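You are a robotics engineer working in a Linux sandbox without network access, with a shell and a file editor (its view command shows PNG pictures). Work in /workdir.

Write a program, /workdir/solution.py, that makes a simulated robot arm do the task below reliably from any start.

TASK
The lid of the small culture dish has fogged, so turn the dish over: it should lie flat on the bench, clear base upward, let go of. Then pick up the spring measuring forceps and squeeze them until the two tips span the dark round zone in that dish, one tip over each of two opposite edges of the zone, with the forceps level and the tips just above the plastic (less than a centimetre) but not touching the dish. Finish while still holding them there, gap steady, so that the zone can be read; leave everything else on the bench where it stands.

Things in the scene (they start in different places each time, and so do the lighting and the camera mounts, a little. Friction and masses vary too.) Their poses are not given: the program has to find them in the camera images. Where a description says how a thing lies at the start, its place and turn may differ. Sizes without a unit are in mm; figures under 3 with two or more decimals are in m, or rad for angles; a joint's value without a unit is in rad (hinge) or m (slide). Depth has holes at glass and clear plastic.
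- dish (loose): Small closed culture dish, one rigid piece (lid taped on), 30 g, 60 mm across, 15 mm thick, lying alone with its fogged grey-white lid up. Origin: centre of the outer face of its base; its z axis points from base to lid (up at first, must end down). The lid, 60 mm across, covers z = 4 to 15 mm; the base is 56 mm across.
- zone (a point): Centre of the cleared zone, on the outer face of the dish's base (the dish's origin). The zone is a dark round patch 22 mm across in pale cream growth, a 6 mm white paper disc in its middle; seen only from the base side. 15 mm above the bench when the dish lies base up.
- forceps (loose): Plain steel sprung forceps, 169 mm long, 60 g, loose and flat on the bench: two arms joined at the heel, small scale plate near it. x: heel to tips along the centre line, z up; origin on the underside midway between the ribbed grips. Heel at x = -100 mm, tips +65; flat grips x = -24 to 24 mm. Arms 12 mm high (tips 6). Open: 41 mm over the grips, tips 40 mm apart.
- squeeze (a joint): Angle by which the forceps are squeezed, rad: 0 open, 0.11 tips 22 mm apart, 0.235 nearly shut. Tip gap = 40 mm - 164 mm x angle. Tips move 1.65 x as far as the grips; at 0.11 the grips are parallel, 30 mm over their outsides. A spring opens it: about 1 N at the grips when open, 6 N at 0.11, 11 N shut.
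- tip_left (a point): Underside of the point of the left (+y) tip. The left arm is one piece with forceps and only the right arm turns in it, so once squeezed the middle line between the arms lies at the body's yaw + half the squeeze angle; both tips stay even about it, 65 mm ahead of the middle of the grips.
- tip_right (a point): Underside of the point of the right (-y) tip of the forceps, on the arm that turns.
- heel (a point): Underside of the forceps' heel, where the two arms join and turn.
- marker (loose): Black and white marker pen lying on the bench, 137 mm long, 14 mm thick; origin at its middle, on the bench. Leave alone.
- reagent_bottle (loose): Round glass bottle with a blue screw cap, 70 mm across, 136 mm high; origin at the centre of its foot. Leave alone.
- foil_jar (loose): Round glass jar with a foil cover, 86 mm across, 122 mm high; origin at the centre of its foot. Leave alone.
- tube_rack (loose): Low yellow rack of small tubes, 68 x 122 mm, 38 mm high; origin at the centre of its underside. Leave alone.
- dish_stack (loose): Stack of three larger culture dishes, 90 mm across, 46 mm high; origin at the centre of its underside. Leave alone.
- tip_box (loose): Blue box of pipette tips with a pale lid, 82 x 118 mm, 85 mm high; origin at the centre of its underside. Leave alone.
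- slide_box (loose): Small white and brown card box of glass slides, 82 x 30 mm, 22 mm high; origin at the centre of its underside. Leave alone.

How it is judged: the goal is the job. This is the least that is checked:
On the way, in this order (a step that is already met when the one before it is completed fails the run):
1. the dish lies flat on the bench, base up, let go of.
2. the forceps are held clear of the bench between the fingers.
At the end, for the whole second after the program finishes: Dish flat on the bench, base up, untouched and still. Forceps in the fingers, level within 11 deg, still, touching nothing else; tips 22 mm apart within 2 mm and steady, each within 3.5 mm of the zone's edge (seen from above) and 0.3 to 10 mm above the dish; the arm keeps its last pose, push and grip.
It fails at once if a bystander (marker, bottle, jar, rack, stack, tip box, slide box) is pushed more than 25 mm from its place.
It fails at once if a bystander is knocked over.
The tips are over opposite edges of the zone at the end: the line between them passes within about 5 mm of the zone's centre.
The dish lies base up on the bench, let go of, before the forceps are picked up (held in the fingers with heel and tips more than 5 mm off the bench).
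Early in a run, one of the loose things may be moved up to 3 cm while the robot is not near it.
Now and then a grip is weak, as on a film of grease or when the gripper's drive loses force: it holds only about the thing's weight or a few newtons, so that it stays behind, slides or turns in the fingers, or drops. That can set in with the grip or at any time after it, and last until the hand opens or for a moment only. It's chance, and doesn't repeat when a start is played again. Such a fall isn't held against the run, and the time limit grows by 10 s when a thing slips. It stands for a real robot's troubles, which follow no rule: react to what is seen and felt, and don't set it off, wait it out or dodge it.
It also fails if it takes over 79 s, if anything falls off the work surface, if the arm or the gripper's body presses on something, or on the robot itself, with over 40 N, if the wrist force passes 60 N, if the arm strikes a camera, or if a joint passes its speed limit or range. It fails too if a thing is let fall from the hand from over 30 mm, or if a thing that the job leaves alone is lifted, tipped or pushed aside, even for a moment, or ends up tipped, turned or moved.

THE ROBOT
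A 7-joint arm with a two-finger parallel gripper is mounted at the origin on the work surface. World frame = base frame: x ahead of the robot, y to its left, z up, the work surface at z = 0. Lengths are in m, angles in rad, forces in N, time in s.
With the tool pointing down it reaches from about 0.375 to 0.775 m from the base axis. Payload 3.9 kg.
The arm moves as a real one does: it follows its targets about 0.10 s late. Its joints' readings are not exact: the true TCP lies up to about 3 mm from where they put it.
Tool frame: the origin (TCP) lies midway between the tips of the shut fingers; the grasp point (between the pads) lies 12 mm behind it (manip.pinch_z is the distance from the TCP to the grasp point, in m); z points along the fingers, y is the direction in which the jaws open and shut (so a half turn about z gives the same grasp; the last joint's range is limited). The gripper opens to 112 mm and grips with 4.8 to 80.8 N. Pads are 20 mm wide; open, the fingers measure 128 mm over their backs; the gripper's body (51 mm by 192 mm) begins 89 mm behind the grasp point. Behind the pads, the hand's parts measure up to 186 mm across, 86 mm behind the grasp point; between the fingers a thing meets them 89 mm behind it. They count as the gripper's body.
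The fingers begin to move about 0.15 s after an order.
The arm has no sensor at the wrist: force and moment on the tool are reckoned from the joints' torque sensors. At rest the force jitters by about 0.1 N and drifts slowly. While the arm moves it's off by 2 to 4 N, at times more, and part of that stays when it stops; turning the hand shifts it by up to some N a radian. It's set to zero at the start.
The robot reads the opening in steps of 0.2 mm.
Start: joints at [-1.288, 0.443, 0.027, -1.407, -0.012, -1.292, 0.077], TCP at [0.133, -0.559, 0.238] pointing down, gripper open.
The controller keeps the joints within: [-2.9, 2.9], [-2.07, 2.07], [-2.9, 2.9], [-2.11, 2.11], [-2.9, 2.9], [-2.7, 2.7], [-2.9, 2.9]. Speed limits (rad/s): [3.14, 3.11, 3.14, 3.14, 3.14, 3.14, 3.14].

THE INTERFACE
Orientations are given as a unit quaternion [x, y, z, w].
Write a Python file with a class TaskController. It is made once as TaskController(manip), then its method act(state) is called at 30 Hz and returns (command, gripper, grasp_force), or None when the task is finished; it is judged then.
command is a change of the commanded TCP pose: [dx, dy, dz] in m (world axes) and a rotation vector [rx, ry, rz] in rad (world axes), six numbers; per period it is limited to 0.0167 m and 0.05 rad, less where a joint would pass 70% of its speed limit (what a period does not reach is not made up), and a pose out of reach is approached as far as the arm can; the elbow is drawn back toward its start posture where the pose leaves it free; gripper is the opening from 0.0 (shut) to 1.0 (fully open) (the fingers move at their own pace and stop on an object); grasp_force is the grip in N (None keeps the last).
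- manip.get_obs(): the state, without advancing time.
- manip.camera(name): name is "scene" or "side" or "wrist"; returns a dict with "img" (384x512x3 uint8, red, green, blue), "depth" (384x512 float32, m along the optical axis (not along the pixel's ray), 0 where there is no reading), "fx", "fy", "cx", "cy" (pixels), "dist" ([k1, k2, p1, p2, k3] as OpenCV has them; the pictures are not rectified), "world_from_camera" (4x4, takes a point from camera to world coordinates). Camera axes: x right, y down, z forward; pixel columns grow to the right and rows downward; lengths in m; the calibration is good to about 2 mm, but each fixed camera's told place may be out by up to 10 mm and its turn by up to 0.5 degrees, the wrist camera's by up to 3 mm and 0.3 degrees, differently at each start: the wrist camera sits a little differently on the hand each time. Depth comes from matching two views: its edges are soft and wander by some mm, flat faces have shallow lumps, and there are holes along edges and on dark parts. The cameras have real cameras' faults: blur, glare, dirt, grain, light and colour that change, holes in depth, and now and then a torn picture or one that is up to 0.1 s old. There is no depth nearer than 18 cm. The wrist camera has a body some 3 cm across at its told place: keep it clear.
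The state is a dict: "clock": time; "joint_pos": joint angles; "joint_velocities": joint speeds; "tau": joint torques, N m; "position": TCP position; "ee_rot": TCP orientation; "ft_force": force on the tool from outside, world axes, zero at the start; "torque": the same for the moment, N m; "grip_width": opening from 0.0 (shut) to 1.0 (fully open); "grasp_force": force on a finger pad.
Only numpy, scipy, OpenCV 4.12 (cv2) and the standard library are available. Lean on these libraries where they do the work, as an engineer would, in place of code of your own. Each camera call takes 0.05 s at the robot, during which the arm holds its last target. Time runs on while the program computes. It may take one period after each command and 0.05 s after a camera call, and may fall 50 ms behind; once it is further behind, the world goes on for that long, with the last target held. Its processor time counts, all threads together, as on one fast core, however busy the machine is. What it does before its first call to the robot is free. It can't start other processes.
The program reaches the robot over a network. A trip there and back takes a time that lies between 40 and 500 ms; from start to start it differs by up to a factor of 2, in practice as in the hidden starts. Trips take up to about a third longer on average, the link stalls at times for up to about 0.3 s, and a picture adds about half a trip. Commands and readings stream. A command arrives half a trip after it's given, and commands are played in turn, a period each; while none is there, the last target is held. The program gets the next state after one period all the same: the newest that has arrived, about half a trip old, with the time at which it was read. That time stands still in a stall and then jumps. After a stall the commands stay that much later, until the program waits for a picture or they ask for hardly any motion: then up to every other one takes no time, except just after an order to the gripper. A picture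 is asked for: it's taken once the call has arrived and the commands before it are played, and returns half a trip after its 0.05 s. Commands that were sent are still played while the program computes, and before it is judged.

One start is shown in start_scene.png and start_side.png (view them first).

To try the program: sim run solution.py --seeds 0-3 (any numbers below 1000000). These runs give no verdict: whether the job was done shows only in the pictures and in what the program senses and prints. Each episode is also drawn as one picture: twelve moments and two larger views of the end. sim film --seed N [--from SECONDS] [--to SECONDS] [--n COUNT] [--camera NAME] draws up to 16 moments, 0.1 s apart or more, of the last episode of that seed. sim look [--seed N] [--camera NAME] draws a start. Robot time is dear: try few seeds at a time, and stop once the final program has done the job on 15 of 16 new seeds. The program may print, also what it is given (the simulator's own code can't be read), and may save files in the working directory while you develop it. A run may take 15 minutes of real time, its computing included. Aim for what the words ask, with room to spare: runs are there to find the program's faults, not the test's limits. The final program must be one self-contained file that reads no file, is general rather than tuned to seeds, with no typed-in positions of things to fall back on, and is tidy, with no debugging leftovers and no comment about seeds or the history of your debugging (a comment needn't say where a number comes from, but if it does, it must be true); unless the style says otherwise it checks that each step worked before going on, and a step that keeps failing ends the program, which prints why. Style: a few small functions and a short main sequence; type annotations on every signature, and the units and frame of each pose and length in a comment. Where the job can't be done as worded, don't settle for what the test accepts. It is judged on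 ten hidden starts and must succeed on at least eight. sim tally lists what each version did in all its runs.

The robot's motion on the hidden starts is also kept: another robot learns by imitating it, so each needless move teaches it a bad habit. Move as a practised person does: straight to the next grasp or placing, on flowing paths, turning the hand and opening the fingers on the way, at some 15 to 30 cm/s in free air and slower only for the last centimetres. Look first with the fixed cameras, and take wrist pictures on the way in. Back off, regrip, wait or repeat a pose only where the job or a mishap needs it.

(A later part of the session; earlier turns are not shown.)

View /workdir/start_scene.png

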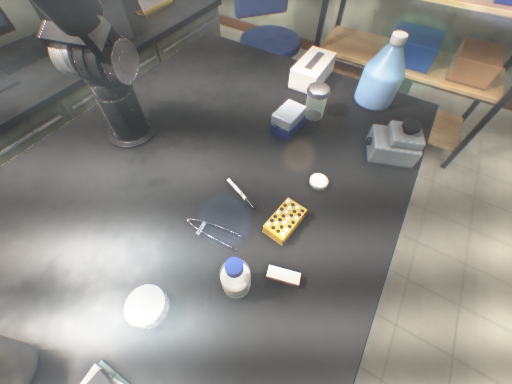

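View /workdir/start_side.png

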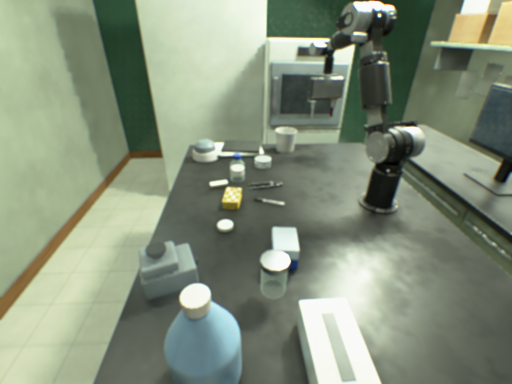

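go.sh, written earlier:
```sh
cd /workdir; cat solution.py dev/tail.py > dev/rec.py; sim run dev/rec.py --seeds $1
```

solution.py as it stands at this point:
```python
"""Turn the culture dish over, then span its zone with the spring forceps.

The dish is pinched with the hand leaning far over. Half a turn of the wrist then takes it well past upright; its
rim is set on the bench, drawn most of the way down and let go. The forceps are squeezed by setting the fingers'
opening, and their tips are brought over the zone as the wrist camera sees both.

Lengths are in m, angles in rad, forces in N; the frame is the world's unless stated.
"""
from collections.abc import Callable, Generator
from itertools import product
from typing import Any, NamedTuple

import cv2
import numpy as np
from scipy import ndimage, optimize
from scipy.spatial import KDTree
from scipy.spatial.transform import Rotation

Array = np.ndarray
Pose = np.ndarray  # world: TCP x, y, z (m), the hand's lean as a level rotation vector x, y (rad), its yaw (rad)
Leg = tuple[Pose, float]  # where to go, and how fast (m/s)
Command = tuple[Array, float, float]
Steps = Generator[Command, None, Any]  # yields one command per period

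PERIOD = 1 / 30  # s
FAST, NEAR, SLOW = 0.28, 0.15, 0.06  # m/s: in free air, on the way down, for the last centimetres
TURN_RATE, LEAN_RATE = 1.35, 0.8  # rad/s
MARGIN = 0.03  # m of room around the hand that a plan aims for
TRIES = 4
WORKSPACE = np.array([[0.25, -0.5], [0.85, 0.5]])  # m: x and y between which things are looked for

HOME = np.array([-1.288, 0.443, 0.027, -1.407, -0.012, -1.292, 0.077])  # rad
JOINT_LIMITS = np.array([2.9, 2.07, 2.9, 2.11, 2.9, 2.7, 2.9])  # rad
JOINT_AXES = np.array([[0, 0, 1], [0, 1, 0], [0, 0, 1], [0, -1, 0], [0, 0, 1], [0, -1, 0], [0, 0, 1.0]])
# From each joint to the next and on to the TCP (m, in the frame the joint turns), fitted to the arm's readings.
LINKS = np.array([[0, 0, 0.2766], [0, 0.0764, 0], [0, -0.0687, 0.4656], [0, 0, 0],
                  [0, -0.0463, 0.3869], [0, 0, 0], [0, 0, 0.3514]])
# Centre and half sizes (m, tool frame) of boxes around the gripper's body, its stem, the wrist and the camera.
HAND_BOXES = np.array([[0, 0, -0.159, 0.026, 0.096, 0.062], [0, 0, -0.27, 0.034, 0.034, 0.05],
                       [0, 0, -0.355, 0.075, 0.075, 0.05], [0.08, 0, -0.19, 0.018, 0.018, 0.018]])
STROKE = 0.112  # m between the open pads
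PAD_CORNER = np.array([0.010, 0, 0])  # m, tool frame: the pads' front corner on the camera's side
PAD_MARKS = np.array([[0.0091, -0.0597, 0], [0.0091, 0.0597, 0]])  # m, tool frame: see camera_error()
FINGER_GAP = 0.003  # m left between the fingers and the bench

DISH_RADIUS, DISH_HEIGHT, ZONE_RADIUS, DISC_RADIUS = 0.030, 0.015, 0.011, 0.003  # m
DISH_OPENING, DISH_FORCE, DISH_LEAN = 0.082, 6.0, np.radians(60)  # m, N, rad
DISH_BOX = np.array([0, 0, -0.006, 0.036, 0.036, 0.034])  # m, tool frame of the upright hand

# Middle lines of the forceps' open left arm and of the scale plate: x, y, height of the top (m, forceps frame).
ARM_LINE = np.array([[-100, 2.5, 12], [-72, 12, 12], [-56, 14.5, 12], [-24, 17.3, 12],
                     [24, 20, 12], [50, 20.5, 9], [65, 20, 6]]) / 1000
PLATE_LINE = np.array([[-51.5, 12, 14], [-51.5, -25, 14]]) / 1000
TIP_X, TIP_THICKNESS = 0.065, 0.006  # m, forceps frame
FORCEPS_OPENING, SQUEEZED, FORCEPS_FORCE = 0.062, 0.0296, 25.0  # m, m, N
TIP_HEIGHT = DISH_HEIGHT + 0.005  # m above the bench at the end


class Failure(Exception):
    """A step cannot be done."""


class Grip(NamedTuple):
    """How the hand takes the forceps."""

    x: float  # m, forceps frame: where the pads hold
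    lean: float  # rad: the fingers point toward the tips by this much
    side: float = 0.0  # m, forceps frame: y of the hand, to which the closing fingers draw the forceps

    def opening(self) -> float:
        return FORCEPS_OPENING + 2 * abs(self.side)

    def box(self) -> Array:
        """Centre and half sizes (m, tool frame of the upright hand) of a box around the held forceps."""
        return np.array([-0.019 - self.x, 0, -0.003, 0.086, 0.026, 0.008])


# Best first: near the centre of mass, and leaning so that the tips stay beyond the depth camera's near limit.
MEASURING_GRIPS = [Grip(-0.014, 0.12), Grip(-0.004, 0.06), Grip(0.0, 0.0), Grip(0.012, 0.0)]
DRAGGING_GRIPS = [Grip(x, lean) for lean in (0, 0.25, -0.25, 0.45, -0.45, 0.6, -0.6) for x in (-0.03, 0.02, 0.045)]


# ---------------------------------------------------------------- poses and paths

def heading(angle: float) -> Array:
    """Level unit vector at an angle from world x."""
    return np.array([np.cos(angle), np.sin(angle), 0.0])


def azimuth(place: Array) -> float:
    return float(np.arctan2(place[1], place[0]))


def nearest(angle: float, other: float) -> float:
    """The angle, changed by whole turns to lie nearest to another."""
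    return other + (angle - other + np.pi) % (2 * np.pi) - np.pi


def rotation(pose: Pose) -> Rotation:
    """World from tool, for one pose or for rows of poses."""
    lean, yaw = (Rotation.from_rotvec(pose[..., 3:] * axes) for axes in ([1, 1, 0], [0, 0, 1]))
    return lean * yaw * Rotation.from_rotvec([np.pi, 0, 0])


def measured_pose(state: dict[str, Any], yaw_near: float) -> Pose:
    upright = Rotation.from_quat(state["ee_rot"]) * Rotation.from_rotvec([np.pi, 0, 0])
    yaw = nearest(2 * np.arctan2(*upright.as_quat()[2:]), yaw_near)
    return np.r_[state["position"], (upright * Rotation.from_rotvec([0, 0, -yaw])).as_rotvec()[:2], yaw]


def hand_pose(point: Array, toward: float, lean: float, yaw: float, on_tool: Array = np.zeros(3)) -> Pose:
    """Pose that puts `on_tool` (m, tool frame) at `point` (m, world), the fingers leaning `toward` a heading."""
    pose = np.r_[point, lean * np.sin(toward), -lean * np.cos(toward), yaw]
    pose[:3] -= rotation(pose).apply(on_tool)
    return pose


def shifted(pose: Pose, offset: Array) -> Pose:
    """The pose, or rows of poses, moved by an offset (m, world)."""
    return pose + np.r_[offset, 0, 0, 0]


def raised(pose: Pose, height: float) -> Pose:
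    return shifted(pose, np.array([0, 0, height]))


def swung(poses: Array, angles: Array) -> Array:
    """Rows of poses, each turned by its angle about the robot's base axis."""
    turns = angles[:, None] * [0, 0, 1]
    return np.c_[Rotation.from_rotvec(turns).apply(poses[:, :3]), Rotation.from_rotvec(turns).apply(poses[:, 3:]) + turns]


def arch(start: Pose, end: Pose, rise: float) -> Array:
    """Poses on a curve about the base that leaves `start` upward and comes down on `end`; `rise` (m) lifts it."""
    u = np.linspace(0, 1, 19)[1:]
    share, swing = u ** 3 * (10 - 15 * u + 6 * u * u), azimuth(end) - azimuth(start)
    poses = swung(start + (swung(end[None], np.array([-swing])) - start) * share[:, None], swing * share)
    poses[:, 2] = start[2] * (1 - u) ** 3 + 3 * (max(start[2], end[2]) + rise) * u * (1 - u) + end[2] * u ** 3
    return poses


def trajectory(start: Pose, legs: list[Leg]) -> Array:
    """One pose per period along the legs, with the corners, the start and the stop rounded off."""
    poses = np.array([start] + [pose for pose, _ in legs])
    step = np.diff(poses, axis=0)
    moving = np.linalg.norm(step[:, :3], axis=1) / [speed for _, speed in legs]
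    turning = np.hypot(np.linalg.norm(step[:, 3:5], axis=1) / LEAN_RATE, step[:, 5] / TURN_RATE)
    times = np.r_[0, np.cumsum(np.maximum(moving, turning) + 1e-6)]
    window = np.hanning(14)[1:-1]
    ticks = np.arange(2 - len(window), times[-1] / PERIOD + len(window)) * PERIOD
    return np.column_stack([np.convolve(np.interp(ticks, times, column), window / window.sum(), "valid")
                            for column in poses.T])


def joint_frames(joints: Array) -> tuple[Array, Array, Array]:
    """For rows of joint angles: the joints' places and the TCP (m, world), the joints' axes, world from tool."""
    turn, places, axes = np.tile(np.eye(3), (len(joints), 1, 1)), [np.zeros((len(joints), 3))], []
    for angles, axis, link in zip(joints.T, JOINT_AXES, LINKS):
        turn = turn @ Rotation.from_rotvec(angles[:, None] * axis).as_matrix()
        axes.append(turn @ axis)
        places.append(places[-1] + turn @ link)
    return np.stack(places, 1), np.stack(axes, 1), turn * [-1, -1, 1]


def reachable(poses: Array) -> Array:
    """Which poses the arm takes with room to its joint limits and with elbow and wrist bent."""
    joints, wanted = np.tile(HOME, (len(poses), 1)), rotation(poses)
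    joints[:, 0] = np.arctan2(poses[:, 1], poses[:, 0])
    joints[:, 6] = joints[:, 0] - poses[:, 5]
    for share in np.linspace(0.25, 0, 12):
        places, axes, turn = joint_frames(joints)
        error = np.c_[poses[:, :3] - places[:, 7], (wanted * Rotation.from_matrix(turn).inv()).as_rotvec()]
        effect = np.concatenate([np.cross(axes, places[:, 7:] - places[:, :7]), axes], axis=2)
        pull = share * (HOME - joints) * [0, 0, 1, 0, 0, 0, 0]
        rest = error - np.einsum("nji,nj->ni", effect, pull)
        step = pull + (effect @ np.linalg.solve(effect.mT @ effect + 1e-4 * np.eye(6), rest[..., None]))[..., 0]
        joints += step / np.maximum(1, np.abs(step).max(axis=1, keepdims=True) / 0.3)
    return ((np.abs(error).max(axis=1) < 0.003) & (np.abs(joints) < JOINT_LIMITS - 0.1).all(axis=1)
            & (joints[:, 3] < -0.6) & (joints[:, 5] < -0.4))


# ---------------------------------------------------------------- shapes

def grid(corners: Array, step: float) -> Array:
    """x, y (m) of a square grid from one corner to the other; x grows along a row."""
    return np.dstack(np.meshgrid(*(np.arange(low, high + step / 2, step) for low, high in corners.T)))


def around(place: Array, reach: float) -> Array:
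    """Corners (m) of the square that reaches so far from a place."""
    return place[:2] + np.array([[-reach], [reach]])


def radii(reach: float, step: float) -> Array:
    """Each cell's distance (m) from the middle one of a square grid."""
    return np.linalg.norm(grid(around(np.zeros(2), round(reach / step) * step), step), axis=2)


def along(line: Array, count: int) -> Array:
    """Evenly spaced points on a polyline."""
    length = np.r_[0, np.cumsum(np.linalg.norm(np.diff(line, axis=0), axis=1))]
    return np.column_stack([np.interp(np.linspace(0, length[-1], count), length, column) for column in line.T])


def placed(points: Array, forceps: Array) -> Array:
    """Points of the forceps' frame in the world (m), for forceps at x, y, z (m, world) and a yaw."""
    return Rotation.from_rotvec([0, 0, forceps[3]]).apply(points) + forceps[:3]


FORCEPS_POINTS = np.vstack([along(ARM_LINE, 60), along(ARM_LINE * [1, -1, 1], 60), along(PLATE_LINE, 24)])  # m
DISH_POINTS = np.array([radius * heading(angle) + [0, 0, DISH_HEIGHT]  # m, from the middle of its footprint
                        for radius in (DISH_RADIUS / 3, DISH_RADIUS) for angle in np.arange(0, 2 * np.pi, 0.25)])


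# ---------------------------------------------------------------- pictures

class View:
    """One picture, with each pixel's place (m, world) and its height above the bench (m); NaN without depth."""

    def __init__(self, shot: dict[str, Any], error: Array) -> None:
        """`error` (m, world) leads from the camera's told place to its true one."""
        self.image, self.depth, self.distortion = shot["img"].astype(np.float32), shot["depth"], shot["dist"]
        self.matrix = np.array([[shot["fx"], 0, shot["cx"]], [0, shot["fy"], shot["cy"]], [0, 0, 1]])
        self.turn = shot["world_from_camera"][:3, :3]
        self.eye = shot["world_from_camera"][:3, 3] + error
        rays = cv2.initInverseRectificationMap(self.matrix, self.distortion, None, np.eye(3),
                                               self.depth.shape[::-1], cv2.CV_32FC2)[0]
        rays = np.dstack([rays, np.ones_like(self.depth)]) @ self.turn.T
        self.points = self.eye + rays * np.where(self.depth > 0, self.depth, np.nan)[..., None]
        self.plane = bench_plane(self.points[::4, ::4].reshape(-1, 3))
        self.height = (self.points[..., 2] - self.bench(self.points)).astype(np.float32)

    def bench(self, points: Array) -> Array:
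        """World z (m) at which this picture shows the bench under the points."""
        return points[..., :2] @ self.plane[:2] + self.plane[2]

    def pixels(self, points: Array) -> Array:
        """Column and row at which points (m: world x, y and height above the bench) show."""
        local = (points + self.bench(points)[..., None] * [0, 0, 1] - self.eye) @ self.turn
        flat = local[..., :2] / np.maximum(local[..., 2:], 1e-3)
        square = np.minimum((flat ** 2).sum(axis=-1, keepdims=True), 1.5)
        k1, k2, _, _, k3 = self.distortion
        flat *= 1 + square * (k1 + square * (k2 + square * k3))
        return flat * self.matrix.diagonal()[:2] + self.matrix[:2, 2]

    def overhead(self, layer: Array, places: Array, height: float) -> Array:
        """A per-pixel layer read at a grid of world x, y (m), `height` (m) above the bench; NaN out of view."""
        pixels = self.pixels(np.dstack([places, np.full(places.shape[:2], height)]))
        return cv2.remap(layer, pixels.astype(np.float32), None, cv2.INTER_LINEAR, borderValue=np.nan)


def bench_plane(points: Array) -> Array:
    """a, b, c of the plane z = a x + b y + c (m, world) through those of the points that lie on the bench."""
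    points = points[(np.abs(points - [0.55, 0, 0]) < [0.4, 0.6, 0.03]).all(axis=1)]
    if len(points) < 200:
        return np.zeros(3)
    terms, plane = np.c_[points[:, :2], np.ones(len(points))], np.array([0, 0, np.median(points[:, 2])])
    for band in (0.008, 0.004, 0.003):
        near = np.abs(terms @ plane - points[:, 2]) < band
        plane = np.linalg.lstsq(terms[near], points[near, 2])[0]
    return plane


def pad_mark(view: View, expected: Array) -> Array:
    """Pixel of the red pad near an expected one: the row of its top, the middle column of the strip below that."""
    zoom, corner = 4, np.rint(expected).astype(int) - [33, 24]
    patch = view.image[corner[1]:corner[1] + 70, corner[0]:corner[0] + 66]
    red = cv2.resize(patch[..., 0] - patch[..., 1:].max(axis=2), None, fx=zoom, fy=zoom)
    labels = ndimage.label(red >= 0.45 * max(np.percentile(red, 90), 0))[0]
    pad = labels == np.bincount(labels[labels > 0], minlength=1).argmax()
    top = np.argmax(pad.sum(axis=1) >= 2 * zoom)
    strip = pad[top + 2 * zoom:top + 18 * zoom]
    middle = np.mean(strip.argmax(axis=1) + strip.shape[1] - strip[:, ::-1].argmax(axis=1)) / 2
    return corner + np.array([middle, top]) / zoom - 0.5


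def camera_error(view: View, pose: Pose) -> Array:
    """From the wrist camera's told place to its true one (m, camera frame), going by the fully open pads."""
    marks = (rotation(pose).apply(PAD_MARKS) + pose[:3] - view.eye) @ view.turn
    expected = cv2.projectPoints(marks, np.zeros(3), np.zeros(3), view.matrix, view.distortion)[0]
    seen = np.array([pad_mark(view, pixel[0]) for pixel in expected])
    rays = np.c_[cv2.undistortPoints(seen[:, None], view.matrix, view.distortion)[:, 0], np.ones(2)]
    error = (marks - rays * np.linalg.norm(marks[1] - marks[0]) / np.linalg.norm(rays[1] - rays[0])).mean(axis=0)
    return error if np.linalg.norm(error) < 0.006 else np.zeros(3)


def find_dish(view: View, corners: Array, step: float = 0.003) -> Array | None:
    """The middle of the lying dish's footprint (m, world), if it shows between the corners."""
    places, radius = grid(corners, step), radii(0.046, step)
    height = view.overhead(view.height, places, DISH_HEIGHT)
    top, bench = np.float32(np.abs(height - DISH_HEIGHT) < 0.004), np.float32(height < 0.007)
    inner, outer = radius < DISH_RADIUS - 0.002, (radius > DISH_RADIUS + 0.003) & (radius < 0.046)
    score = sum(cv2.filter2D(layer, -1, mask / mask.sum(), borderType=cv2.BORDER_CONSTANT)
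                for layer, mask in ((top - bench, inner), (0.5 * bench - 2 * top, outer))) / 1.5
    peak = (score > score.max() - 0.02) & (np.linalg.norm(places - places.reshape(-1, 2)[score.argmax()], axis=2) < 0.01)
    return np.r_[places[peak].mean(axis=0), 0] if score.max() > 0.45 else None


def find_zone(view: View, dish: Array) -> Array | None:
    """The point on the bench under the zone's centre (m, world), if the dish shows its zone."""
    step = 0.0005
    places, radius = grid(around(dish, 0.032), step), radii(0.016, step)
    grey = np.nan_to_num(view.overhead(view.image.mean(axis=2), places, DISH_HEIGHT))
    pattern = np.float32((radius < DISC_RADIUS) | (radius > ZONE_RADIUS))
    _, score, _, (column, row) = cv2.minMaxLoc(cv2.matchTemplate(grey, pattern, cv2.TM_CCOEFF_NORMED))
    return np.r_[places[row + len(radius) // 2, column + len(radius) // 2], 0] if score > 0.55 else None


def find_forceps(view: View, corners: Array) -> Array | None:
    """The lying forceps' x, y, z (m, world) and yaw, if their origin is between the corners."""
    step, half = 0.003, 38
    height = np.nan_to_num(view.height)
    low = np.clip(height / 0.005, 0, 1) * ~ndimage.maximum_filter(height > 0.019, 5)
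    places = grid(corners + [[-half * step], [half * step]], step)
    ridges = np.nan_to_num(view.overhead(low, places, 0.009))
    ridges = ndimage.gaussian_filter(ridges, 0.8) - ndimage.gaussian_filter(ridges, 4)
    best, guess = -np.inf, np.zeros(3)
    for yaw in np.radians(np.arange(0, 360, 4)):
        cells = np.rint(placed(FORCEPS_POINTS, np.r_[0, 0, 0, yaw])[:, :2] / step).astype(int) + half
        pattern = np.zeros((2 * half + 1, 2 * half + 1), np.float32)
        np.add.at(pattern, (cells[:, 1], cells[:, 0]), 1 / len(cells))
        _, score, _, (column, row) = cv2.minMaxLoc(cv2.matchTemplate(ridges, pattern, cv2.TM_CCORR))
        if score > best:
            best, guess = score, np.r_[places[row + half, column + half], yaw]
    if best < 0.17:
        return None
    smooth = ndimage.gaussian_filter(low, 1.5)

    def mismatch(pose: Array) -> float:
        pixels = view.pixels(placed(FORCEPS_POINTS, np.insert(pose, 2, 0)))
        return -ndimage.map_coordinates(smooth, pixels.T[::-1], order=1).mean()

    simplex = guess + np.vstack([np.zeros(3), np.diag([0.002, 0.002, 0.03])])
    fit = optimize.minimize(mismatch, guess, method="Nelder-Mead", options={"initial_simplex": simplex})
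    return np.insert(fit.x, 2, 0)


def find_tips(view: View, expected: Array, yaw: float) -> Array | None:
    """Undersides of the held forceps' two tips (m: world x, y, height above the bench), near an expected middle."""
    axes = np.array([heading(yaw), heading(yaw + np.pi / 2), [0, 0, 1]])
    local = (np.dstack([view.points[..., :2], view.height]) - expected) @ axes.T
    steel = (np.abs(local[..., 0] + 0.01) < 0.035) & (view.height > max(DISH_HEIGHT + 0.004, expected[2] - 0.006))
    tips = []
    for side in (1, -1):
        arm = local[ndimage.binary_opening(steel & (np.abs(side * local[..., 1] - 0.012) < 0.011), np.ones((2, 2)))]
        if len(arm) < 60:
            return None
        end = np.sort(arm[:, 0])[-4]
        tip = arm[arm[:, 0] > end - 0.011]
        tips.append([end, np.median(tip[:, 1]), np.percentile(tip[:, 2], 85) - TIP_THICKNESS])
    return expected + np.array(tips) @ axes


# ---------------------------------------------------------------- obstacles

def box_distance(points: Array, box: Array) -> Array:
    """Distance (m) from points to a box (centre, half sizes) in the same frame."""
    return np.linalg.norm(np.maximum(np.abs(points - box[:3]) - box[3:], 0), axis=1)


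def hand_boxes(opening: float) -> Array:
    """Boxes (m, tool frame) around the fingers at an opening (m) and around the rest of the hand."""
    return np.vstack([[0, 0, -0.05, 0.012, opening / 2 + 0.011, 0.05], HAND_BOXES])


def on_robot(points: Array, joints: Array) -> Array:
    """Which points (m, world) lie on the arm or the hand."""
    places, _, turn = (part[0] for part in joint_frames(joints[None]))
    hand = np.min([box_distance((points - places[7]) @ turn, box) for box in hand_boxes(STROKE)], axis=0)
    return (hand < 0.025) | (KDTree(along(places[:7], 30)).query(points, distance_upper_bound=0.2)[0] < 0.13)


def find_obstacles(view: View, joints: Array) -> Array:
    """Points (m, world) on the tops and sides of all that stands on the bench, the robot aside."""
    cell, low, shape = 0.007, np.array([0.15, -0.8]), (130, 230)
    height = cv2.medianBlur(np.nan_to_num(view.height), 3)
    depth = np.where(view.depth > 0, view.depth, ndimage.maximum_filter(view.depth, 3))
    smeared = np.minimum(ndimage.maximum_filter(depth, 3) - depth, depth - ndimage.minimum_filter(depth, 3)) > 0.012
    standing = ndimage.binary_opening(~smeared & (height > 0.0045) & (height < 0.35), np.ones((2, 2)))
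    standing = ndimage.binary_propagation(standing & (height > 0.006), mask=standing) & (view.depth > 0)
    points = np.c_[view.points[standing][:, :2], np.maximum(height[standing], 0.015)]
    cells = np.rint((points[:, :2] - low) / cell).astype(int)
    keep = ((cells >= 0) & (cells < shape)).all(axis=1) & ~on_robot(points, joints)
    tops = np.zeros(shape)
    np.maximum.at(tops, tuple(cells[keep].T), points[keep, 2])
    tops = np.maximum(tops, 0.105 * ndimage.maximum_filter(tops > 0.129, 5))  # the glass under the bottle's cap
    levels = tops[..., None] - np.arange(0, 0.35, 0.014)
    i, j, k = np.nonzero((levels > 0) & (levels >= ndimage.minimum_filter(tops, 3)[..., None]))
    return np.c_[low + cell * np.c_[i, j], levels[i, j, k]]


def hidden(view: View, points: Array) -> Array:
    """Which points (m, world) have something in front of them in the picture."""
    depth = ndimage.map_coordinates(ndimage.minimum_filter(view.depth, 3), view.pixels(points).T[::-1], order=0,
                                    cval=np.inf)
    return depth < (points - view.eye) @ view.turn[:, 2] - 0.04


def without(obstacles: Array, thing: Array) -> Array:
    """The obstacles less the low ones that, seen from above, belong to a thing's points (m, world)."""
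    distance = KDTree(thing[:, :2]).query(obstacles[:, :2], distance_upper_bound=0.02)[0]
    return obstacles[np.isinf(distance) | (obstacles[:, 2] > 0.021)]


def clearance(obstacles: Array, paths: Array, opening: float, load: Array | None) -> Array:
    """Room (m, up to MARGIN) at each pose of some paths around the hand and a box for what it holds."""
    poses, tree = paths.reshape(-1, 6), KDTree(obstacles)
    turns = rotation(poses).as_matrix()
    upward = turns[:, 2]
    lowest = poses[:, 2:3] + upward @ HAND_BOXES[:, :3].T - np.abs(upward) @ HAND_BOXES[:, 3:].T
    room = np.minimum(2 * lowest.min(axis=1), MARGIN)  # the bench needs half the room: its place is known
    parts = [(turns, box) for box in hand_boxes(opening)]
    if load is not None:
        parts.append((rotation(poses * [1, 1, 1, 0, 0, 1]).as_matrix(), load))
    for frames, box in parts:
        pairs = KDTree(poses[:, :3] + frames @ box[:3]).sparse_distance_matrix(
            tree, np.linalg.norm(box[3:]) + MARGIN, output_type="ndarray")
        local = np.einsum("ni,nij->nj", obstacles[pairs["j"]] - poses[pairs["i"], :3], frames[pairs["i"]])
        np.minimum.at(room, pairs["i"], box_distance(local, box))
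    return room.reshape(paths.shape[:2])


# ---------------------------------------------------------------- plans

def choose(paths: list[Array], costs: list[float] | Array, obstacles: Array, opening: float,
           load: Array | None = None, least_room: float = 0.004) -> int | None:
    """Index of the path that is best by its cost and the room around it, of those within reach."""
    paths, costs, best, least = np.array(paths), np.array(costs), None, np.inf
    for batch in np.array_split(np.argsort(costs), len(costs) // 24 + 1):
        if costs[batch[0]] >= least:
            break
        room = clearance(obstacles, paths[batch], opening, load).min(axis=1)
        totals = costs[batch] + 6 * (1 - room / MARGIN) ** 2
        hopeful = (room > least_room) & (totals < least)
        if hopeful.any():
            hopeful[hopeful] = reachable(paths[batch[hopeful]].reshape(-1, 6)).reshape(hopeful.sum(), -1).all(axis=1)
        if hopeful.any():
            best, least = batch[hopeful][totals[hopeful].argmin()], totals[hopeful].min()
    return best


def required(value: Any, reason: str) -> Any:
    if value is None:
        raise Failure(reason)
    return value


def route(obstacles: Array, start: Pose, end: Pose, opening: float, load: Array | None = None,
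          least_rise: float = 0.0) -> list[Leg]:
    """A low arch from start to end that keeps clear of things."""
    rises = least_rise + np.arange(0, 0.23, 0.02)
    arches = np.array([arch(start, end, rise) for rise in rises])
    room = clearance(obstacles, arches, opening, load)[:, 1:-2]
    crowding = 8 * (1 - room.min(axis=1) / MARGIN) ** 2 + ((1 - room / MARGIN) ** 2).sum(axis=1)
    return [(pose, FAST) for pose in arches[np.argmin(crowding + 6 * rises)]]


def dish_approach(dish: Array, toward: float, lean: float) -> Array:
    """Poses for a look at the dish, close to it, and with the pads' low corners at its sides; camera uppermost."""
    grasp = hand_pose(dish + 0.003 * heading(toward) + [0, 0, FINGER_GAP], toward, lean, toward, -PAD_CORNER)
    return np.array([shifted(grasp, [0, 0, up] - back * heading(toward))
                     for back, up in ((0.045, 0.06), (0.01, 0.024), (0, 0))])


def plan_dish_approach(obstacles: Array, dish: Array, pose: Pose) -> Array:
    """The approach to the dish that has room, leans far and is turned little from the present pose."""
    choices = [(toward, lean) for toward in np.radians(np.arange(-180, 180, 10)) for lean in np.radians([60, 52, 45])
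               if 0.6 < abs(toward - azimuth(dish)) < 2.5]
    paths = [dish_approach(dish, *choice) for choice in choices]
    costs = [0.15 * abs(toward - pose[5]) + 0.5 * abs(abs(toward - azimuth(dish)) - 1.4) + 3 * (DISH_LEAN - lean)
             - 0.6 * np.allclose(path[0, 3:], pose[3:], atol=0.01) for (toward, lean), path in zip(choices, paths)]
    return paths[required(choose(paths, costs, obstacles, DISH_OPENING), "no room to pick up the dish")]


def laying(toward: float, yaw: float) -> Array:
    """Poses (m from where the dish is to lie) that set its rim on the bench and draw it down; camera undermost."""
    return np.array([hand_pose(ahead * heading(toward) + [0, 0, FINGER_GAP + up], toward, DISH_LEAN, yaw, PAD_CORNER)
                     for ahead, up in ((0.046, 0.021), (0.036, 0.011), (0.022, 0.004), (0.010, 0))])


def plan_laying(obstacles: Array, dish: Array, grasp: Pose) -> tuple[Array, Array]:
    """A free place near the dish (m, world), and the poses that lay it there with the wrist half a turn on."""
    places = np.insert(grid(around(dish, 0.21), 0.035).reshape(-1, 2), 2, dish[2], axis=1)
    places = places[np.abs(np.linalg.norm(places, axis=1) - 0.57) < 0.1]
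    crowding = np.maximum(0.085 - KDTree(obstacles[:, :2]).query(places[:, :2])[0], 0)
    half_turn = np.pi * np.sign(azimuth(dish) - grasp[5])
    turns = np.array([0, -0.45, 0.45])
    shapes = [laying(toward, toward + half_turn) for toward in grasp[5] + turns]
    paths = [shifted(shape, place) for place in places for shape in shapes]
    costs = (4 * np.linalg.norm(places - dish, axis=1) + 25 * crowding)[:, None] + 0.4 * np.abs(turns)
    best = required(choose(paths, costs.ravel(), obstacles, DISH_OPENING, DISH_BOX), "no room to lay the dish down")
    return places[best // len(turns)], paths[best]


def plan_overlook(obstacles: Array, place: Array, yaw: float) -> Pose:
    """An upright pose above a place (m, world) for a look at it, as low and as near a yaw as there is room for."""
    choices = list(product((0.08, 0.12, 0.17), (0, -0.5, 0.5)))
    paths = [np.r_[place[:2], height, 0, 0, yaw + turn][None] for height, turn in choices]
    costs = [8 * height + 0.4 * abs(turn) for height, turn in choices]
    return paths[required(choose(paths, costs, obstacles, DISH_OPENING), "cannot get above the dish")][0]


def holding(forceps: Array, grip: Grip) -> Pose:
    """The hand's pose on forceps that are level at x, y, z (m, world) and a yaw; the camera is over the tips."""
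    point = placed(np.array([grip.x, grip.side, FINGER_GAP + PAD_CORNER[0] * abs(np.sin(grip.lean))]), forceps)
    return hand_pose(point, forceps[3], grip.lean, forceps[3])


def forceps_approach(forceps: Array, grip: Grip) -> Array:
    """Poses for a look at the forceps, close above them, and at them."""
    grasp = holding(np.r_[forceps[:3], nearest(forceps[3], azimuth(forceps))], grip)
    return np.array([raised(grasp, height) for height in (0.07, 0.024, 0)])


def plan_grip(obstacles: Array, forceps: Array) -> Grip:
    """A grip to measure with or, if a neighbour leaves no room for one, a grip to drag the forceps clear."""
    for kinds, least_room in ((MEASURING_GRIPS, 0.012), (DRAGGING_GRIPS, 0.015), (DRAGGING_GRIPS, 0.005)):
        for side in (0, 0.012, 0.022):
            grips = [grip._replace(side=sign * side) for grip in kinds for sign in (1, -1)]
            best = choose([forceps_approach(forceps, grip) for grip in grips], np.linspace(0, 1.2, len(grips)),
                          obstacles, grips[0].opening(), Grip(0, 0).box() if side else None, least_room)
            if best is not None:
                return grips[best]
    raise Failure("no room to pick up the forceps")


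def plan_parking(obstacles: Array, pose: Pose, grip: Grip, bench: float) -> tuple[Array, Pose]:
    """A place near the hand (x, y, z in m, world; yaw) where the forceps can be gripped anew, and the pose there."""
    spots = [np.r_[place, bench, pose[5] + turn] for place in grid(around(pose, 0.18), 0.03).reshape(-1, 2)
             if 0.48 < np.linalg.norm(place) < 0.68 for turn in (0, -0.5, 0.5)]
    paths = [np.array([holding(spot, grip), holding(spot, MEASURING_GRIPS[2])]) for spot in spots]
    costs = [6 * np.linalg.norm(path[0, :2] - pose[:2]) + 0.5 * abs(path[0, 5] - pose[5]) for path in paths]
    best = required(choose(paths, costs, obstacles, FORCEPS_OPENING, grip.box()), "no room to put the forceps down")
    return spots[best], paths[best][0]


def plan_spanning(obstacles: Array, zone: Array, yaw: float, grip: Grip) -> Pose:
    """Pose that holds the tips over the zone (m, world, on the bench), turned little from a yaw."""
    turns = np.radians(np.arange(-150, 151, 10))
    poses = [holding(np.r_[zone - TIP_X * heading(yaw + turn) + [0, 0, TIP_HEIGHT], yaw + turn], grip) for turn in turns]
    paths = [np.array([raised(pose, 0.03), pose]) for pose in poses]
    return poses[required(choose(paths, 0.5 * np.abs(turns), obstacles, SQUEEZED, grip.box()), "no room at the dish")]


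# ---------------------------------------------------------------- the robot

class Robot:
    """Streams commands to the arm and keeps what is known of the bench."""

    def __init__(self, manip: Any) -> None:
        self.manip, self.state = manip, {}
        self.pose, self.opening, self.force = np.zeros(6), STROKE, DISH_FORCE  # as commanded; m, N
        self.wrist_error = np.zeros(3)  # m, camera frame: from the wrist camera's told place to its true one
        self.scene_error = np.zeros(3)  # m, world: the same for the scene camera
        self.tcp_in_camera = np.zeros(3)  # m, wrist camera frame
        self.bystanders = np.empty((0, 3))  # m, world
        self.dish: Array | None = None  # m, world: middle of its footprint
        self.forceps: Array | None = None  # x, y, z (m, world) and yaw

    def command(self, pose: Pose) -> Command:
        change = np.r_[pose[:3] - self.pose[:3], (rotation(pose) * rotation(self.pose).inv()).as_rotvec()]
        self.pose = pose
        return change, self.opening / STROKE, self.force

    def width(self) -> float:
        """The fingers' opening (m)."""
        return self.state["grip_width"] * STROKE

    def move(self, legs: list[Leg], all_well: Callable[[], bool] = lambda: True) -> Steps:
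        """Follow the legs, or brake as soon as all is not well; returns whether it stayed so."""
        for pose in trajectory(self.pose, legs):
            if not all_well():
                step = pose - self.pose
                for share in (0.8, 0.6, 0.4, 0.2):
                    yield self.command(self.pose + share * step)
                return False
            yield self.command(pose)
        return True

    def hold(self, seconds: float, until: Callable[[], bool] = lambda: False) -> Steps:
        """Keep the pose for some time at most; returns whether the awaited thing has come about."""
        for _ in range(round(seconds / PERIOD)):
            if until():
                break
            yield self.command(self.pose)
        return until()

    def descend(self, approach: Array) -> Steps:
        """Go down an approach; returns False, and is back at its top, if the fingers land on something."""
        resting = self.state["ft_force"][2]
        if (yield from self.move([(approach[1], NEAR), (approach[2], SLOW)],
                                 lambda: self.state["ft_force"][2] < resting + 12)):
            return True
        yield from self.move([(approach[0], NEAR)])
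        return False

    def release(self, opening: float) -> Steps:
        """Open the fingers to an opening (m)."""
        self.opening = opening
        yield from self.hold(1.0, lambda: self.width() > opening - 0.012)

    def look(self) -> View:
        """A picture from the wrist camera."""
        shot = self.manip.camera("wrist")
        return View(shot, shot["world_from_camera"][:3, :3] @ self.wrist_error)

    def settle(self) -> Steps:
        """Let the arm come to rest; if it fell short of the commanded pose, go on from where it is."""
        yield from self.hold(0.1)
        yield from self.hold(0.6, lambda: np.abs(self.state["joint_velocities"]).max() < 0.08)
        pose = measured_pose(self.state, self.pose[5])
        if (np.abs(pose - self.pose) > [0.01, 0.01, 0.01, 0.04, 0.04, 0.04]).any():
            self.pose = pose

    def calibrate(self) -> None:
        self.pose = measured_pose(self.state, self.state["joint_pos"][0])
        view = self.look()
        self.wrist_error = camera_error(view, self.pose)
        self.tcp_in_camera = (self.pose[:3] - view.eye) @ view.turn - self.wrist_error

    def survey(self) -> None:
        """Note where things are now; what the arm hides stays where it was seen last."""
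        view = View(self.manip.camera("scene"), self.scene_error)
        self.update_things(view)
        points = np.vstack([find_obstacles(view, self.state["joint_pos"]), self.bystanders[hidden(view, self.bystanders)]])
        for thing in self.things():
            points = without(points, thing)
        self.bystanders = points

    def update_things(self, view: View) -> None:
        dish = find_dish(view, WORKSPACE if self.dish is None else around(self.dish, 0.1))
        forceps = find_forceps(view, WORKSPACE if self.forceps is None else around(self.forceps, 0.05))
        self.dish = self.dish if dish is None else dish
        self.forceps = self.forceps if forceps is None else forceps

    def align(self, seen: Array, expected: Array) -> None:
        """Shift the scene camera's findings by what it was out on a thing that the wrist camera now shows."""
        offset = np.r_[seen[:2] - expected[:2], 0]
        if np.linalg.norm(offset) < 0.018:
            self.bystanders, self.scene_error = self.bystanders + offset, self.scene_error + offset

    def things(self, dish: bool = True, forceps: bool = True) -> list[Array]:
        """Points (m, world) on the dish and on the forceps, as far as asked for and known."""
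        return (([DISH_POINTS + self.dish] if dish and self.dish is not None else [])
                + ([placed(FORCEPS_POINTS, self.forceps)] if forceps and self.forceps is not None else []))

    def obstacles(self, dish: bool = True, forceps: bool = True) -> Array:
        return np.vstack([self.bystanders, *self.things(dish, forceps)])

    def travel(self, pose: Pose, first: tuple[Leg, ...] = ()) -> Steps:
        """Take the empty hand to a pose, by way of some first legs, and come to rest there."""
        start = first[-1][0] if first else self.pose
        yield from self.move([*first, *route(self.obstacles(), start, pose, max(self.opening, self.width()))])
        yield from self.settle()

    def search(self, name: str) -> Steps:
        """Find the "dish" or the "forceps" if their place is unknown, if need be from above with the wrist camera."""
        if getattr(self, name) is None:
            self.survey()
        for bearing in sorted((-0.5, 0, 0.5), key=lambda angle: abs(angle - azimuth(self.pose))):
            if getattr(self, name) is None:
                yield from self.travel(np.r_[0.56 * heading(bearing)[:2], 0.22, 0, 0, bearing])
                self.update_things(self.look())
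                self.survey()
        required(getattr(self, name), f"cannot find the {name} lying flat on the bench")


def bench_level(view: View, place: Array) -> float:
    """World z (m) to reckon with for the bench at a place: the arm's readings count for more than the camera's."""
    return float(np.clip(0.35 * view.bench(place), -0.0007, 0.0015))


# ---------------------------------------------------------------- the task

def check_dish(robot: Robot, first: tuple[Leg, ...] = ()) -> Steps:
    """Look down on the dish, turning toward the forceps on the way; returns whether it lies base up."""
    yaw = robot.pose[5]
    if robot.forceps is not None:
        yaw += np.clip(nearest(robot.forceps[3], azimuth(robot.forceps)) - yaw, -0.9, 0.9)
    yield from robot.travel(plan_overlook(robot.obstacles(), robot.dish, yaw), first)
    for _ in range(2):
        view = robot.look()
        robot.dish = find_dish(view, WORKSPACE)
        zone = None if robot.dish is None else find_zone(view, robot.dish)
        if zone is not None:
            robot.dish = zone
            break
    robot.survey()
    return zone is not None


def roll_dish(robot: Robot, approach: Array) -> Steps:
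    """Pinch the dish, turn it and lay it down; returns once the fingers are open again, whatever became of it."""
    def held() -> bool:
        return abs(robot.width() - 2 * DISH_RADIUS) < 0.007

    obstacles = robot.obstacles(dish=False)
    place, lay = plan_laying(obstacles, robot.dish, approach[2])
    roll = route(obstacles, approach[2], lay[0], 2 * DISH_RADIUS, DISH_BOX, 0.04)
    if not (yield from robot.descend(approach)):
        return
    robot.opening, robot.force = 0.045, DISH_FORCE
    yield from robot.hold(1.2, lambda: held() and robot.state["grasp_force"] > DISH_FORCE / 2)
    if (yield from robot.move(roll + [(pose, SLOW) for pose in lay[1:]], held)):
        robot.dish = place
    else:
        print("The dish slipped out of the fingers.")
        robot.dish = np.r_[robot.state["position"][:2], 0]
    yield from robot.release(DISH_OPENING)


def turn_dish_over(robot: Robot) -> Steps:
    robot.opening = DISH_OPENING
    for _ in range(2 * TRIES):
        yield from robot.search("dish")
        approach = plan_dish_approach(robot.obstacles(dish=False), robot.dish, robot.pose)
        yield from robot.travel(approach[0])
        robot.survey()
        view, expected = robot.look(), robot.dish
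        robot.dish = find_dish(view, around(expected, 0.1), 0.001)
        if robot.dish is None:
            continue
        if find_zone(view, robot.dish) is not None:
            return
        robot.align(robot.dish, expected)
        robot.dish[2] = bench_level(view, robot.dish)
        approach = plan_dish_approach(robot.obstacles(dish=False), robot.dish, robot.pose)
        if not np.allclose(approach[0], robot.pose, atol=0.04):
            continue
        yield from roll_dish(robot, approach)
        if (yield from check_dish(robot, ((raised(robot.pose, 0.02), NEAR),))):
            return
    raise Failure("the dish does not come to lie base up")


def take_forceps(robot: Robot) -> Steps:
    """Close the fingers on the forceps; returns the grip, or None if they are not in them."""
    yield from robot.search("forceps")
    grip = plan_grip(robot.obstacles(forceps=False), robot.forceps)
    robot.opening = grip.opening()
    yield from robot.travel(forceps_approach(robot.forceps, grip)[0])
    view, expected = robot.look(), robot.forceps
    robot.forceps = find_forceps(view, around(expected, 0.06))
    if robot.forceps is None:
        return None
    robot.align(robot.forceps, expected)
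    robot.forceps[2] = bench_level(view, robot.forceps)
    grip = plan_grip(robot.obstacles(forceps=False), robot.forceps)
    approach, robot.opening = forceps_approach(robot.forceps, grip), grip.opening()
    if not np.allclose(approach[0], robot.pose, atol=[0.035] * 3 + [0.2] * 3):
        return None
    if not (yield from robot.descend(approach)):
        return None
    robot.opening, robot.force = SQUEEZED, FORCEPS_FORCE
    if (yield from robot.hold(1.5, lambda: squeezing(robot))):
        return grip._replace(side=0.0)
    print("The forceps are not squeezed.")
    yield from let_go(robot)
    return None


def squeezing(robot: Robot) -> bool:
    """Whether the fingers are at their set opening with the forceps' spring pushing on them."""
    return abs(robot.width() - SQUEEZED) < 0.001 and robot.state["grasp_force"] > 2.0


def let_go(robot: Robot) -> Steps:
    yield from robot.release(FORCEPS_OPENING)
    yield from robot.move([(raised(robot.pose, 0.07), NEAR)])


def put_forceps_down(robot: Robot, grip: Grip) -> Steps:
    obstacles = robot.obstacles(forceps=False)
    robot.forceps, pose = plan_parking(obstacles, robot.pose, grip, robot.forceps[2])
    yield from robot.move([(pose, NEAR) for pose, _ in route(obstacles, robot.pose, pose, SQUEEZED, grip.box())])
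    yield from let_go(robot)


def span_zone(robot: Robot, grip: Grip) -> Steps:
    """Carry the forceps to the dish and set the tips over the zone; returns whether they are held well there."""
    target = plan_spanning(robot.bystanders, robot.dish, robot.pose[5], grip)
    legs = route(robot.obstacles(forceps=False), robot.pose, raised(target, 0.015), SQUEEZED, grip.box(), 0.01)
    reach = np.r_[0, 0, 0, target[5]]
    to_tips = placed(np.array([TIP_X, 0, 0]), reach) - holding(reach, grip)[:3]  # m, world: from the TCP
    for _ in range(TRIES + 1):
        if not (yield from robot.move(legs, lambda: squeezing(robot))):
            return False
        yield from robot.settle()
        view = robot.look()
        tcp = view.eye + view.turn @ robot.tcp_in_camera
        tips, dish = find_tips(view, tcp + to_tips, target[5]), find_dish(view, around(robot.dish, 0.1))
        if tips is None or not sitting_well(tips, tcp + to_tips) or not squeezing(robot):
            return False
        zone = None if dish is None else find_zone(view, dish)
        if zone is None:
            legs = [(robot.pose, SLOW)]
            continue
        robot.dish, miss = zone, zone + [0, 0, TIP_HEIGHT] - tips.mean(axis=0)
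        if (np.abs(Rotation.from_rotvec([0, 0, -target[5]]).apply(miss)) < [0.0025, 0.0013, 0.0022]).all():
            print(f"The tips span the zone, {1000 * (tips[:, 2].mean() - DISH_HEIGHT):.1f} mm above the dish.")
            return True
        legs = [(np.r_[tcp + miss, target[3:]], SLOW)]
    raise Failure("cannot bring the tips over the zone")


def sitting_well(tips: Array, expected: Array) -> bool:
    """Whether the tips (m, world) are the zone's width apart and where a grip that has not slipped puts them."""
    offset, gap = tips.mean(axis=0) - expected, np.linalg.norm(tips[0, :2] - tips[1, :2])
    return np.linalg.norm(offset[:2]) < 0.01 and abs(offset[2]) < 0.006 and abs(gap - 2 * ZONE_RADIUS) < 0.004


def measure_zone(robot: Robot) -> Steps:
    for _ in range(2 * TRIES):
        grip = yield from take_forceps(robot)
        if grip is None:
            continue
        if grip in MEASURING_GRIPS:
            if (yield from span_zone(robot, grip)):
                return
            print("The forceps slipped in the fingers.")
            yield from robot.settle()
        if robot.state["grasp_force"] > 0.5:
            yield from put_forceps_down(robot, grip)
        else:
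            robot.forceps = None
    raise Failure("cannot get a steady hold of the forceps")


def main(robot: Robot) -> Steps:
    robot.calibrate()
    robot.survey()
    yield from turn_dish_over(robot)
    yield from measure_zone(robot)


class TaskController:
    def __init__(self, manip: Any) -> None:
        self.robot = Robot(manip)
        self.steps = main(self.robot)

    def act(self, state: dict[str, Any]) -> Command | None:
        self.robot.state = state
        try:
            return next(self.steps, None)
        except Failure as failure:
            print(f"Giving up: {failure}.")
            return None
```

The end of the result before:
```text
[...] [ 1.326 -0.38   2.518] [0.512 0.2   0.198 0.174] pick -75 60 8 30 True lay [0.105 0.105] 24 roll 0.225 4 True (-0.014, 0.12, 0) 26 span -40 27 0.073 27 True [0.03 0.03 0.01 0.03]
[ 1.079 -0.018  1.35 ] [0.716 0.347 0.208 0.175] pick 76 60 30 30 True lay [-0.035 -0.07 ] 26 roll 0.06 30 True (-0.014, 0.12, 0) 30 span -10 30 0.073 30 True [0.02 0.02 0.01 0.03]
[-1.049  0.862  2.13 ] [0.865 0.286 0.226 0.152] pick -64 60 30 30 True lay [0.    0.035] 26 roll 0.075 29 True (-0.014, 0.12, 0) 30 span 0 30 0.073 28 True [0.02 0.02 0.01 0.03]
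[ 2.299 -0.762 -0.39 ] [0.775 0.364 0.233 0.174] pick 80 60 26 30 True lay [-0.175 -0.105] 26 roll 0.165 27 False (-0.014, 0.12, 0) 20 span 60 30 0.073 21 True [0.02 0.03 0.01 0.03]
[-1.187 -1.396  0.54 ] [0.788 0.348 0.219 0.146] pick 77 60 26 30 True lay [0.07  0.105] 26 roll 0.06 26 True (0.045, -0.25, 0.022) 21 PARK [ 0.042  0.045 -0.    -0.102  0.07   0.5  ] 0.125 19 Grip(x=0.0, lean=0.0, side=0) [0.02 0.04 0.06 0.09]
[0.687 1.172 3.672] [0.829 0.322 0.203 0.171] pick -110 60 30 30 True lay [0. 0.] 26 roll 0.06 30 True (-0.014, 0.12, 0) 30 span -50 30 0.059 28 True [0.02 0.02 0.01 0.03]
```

```bash
cd /workdir; python3 - <<'E'
s=open('/workdir/solution.py').read()
def rep(a,b):
    global s
    assert s.count(a)==1,(s.count(a),a); s=s.replace(a,b)
rep('[[0.0091, -0.0597, 0], [0.0091, 0.0597, 0]]','[[0.0091, -0.060, 0], [0.0091, 0.060, 0]]')
rep('[0, 0, -0.006, 0.036, 0.036, 0.034]','[0, 0, -0.006, 0.03, 0.03, 0.033]')
rep('u = np.linspace(0, 1, 19)[1:]','u = np.linspace(0, 1, 19)')
rep('''    room = clearance(obstacles, arches, opening, load)[:, 1:-2]
    crowding = 8 * (1 - room.min(axis=1) / MARGIN) ** 2 + ((1 - room / MARGIN) ** 2).sum(axis=1)
    return [(pose, FAST) for pose in arches[np.argmin(crowding + 6 * rises)]]''','''    room, ramp = clearance(obstacles, arches, opening, load), 0.003 * np.arange(arches.shape[1])
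    wanted = np.minimum(room[0, 0] + ramp, room[0, -1] + ramp[::-1]).clip(0.005, MARGIN)  # less near tight ends
    crowding = np.maximum(1 - room / wanted, 0) ** 2
    return [(pose, FAST) for pose in arches[np.argmin(6 * crowding.max(axis=1) + crowding.sum(axis=1) + 6 * rises)]]''')
rep('if best < 0.17:','if best < 0.18:')
rep('''        dish = find_dish(view, WORKSPACE if self.dish is None else around(self.dish, 0.1))
        forceps = find_forceps(view, WORKSPACE if self.forceps is None else around(self.forceps, 0.05))
        self.dish = self.dish if dish is None else dish
        self.forceps = self.forceps if forceps is None else forceps
''','''        """Look for the dish and the forceps: anywhere if lost, else near their last place if that is in sight."""
        if self.dish is None:
            self.dish = find_dish(view, WORKSPACE)
        elif (dish := find_dish(view, around(self.dish, 0.09))) is not None:
            self.dish = dish
        if self.forceps is None:
            self.forceps = find_forceps(view, WORKSPACE)
        elif hidden(view, placed(FORCEPS_POINTS, self.forceps)).mean() < 0.3:
            if (forceps := find_forceps(view, around(self.forceps, 0.045))) is not None:
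                self.forceps = forceps
''')
rep('''        if getattr(self, name) is None:
            self.survey()
        for bearing''','''        for bearing''')
rep('''if their place is unknown, if need be from above with the wrist camera."""''','''from above with the wrist camera, if their place is unknown."""''')
open('/workdir/solution.py','w').write(s)
E
sed -i 's/0.17/0.18/g' dev/t2.py; OPENBLAS_NUM_THREADS=1 python3 dev/t2.py | cut -c50-; sh dev/go.sh 5-7
```

```text
pick -77 60 30 30 True lay [0. 0.] 26 roll 0.06 30 True (-0.014, 0.12, 0) 17 span 50 30 0.088 17 True [0.02 0.02 0.01 0.03]
k -75 60 30 30 True lay [0. 0.] 24 roll 0.06 26 True (-0.004, 0.06, 0) 16 span 0 30 0.073 16 True [0.02 0.02 0.01 0.03]
pick -63 52 29 30 True lay [-0.07 -0.07] 17 roll 0.09 29 True (-0.014, 0.12, 0) 30 span -10 30 0.059 28 True [0.02 0.07 0.01 0.03]
pick -62 60 29 30 True lay [0.    0.035] 26 roll 0.075 27 True (-0.014, 0.12, 0) 30 span 0 30 0.088 30 True [0.02 0.02 0.01 0.03]
pick -81 60 25 30 True lay [ 0.    -0.035] 26 roll 0.06 25 True (-0.014, 0.12, 0) 30 span -50 30 0.059 28 True [0.02 0.02 0.01 0.03]
pick -76 52 30 30 True lay [-0.07 -0.07] 26 roll 0.06 30 True (0.045, -0.25, 0) 28 PARK [ 0.003  0.059 -0.     0.108 -0.06  -0.5  ] 0.11 12 Grip(x=0.012, lean=0.0, side=0) [0.02 0.02 0.02 0.1 ]
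pick -75 60 8 30 True lay [0.105 0.105] 24 roll 0.21 0 True (-0.014, 0.12, 0) 26 span -40 27 0.073 26 True [0.03 0.03 0.01 0.03]
k 76 60 30 30 True lay [-0.035 -0.07 ] 26 roll 0.06 30 True (-0.014, 0.12, 0) 30 span -10 30 0.073 30 True [0.02 0.02 0.01 0.03]
pick -64 60 30 30 True lay [0.    0.035] 26 roll 0.075 29 True (-0.014, 0.12, 0) 30 span 0 30 0.073 28 True [0.02 0.02 0.01 0.03]
pick 80 60 26 30 True lay [-0.105 -0.07 ] 22 roll 0.21 21 True (-0.014, 0.12, 0) 20 span 0 30 0.059 20 True [0.02 0.03 0.01 0.03]
pick 77 60 26 30 True lay [0.035 0.07 ] 25 roll 0.06 25 True (0.045, -0.25, 0.022) 21 PARK [ 0.042  0.045 -0.    -0.102  0.07   0.5  ] 0.08 19 Grip(x=0.0, lean=0.0, side=0) [0.02 0.03 0.06 0.09]
k -110 60 30 30 True lay [0. 0.] 26 roll 0.06 30 True (-0.014, 0.12, 0) 30 span -50 30 0.059 28 True [0.02 0.02 0.01 0.03]
seed 5: ran (21.72 s, 0.58 s of it while the program computed)
  peaks (forces smoothed over 0.04 s; joint_speed as a share of its limit): {'wrist_N': 13.07, 'joint_speed': 0.44}
  printed:
      0.0 camera_error ([-0.0005,0.003 ,0.0005]) 
      0.0 find_dish ([ 0.4744, -0.0758,0.]) 
      0.0 find_forceps ([0.5609, 0.122 , 0., 5.6259]) 
      3.9 find_dish ([ 0.4939, -0.0893,0.]) 
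      3.9 find_dish ([ 0.4905, -0.0864,0.]) 
      3.9 find_zone None 
      5.6 find_dish ([ 0.4899, -0.0882,0.]) 
      5.6 find_dish ([ 0.4912, -0.0861,0.]) 
      5.6 find_zone None 
      13.8 find_dish ([ 0.4495, -0.1295,0.]) 
      13.8 find_zone ([ 0.448, -0.129,0. ]) 
      13.8 find_dish ([ 0.454 , -0.1305,0.]) 
      13.8 find_forceps ([0.561 , 0.1275, 0., 5.6327]) 
      13.8 plan_grip Grip(x=-0.014, lean=0.12, side=0) 
      16.0 find_forceps ([0.5638, 0.1254, 0., 5.632 ]) 
      16.0 plan_grip Grip(x=-0.014, lean=0.12, side=0) 
      19.4 find_tips ([[ 0.4655, -0.1307,0.0364], [ 0.4424, -0.1283,0.0359]]) exp [ 0.4544 -0.1316  0.0376]
      19.4 find_dish ([ 0.4485, -0.1285,0.]) 
      19.4 find_zone ([ 0.4495, -0.1285,0.]) 
      20.2 find_tips ([[ 0.4606, -0.131 ,0.0212], [ 0.4377, -0.1284,0.0213]]) exp [ 0.4496 -0.1312  0.0215]
      20.2 find_dish ([ 0.4495, -0.1285,0.]) 
      20.2 find_zone ([ 0.4495, -0.1285,0.]) 
    The tips span the zone, 6.3 mm above the dish.
    /workdir/data/run_214199702.pkl
seed 6: stopped at 22.07 s: the force at the wrist passed 60 N (22.07 s, 0.72 s of it while the program computed)
  peaks (forces smoothed over 0.04 s; joint_speed as a share of its limit): {'wrist_N': 60.2, 'joint_speed': 0.38}
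  printed:
      0.0 camera_error ([-0.0008, -0.0008,0.0024]) 
      0.0 find_dish ([0.664, 0.073, 0. ]) 
      0.0 find_forceps ([ 0.5804, -0.1784,0.,6.0081]) 
      4.7 find_dish ([0.6465, 0.0645, 0.]) 
      4.7 find_forceps ([ 0.5802, -0.1781,0.,6.0252]) 
      4.7 find_dish ([0.6447, 0.0625, 0.]) 
      4.7 find_zone None 
      13.1 find_dish ([ 0.5725, -0.011 ,0.]) 
      13.1 find_zone ([ 0.572, -0.012,0. ]) 
      13.1 find_dish ([ 0.5745, -0.0155,0.]) 
      13.1 find_forceps ([ 0.5788, -0.1809,0.,6.0133]) 
      13.1 plan_grip Grip(x=0.045, lean=-0.25, side=0) 
      15.7 find_forceps ([ 0.5783, -0.1818,0.,6.0466]) 
      15.7 plan_grip Grip(x=0.045, lean=-0.25, side=0) 
seed 7: ran (1.79 s, 0.23 s of it while the program computed)
  peaks (forces smoothed over 0.04 s; joint_speed as a share of its limit): {'wrist_N': 0.03, 'joint_speed': 0.0}
  printed:
      0.0 camera_error ([ 0.0014, -0.0005,0.0015]) 
      0.0 find_dish ([ 0.4785, -0.221 ,0.]) 
      0.0 find_forceps ([0.5245, 0.3179, 0., 0.7329]) 
    Giving up: no room to pick up the dish.
    /workdir/data/run_214185834.pkl
seed 5 drawn, picture: /workdir/pics/film_25_5.png
seed 6 drawn, picture: /workdir/pics/film_25_6.png
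3 run
```

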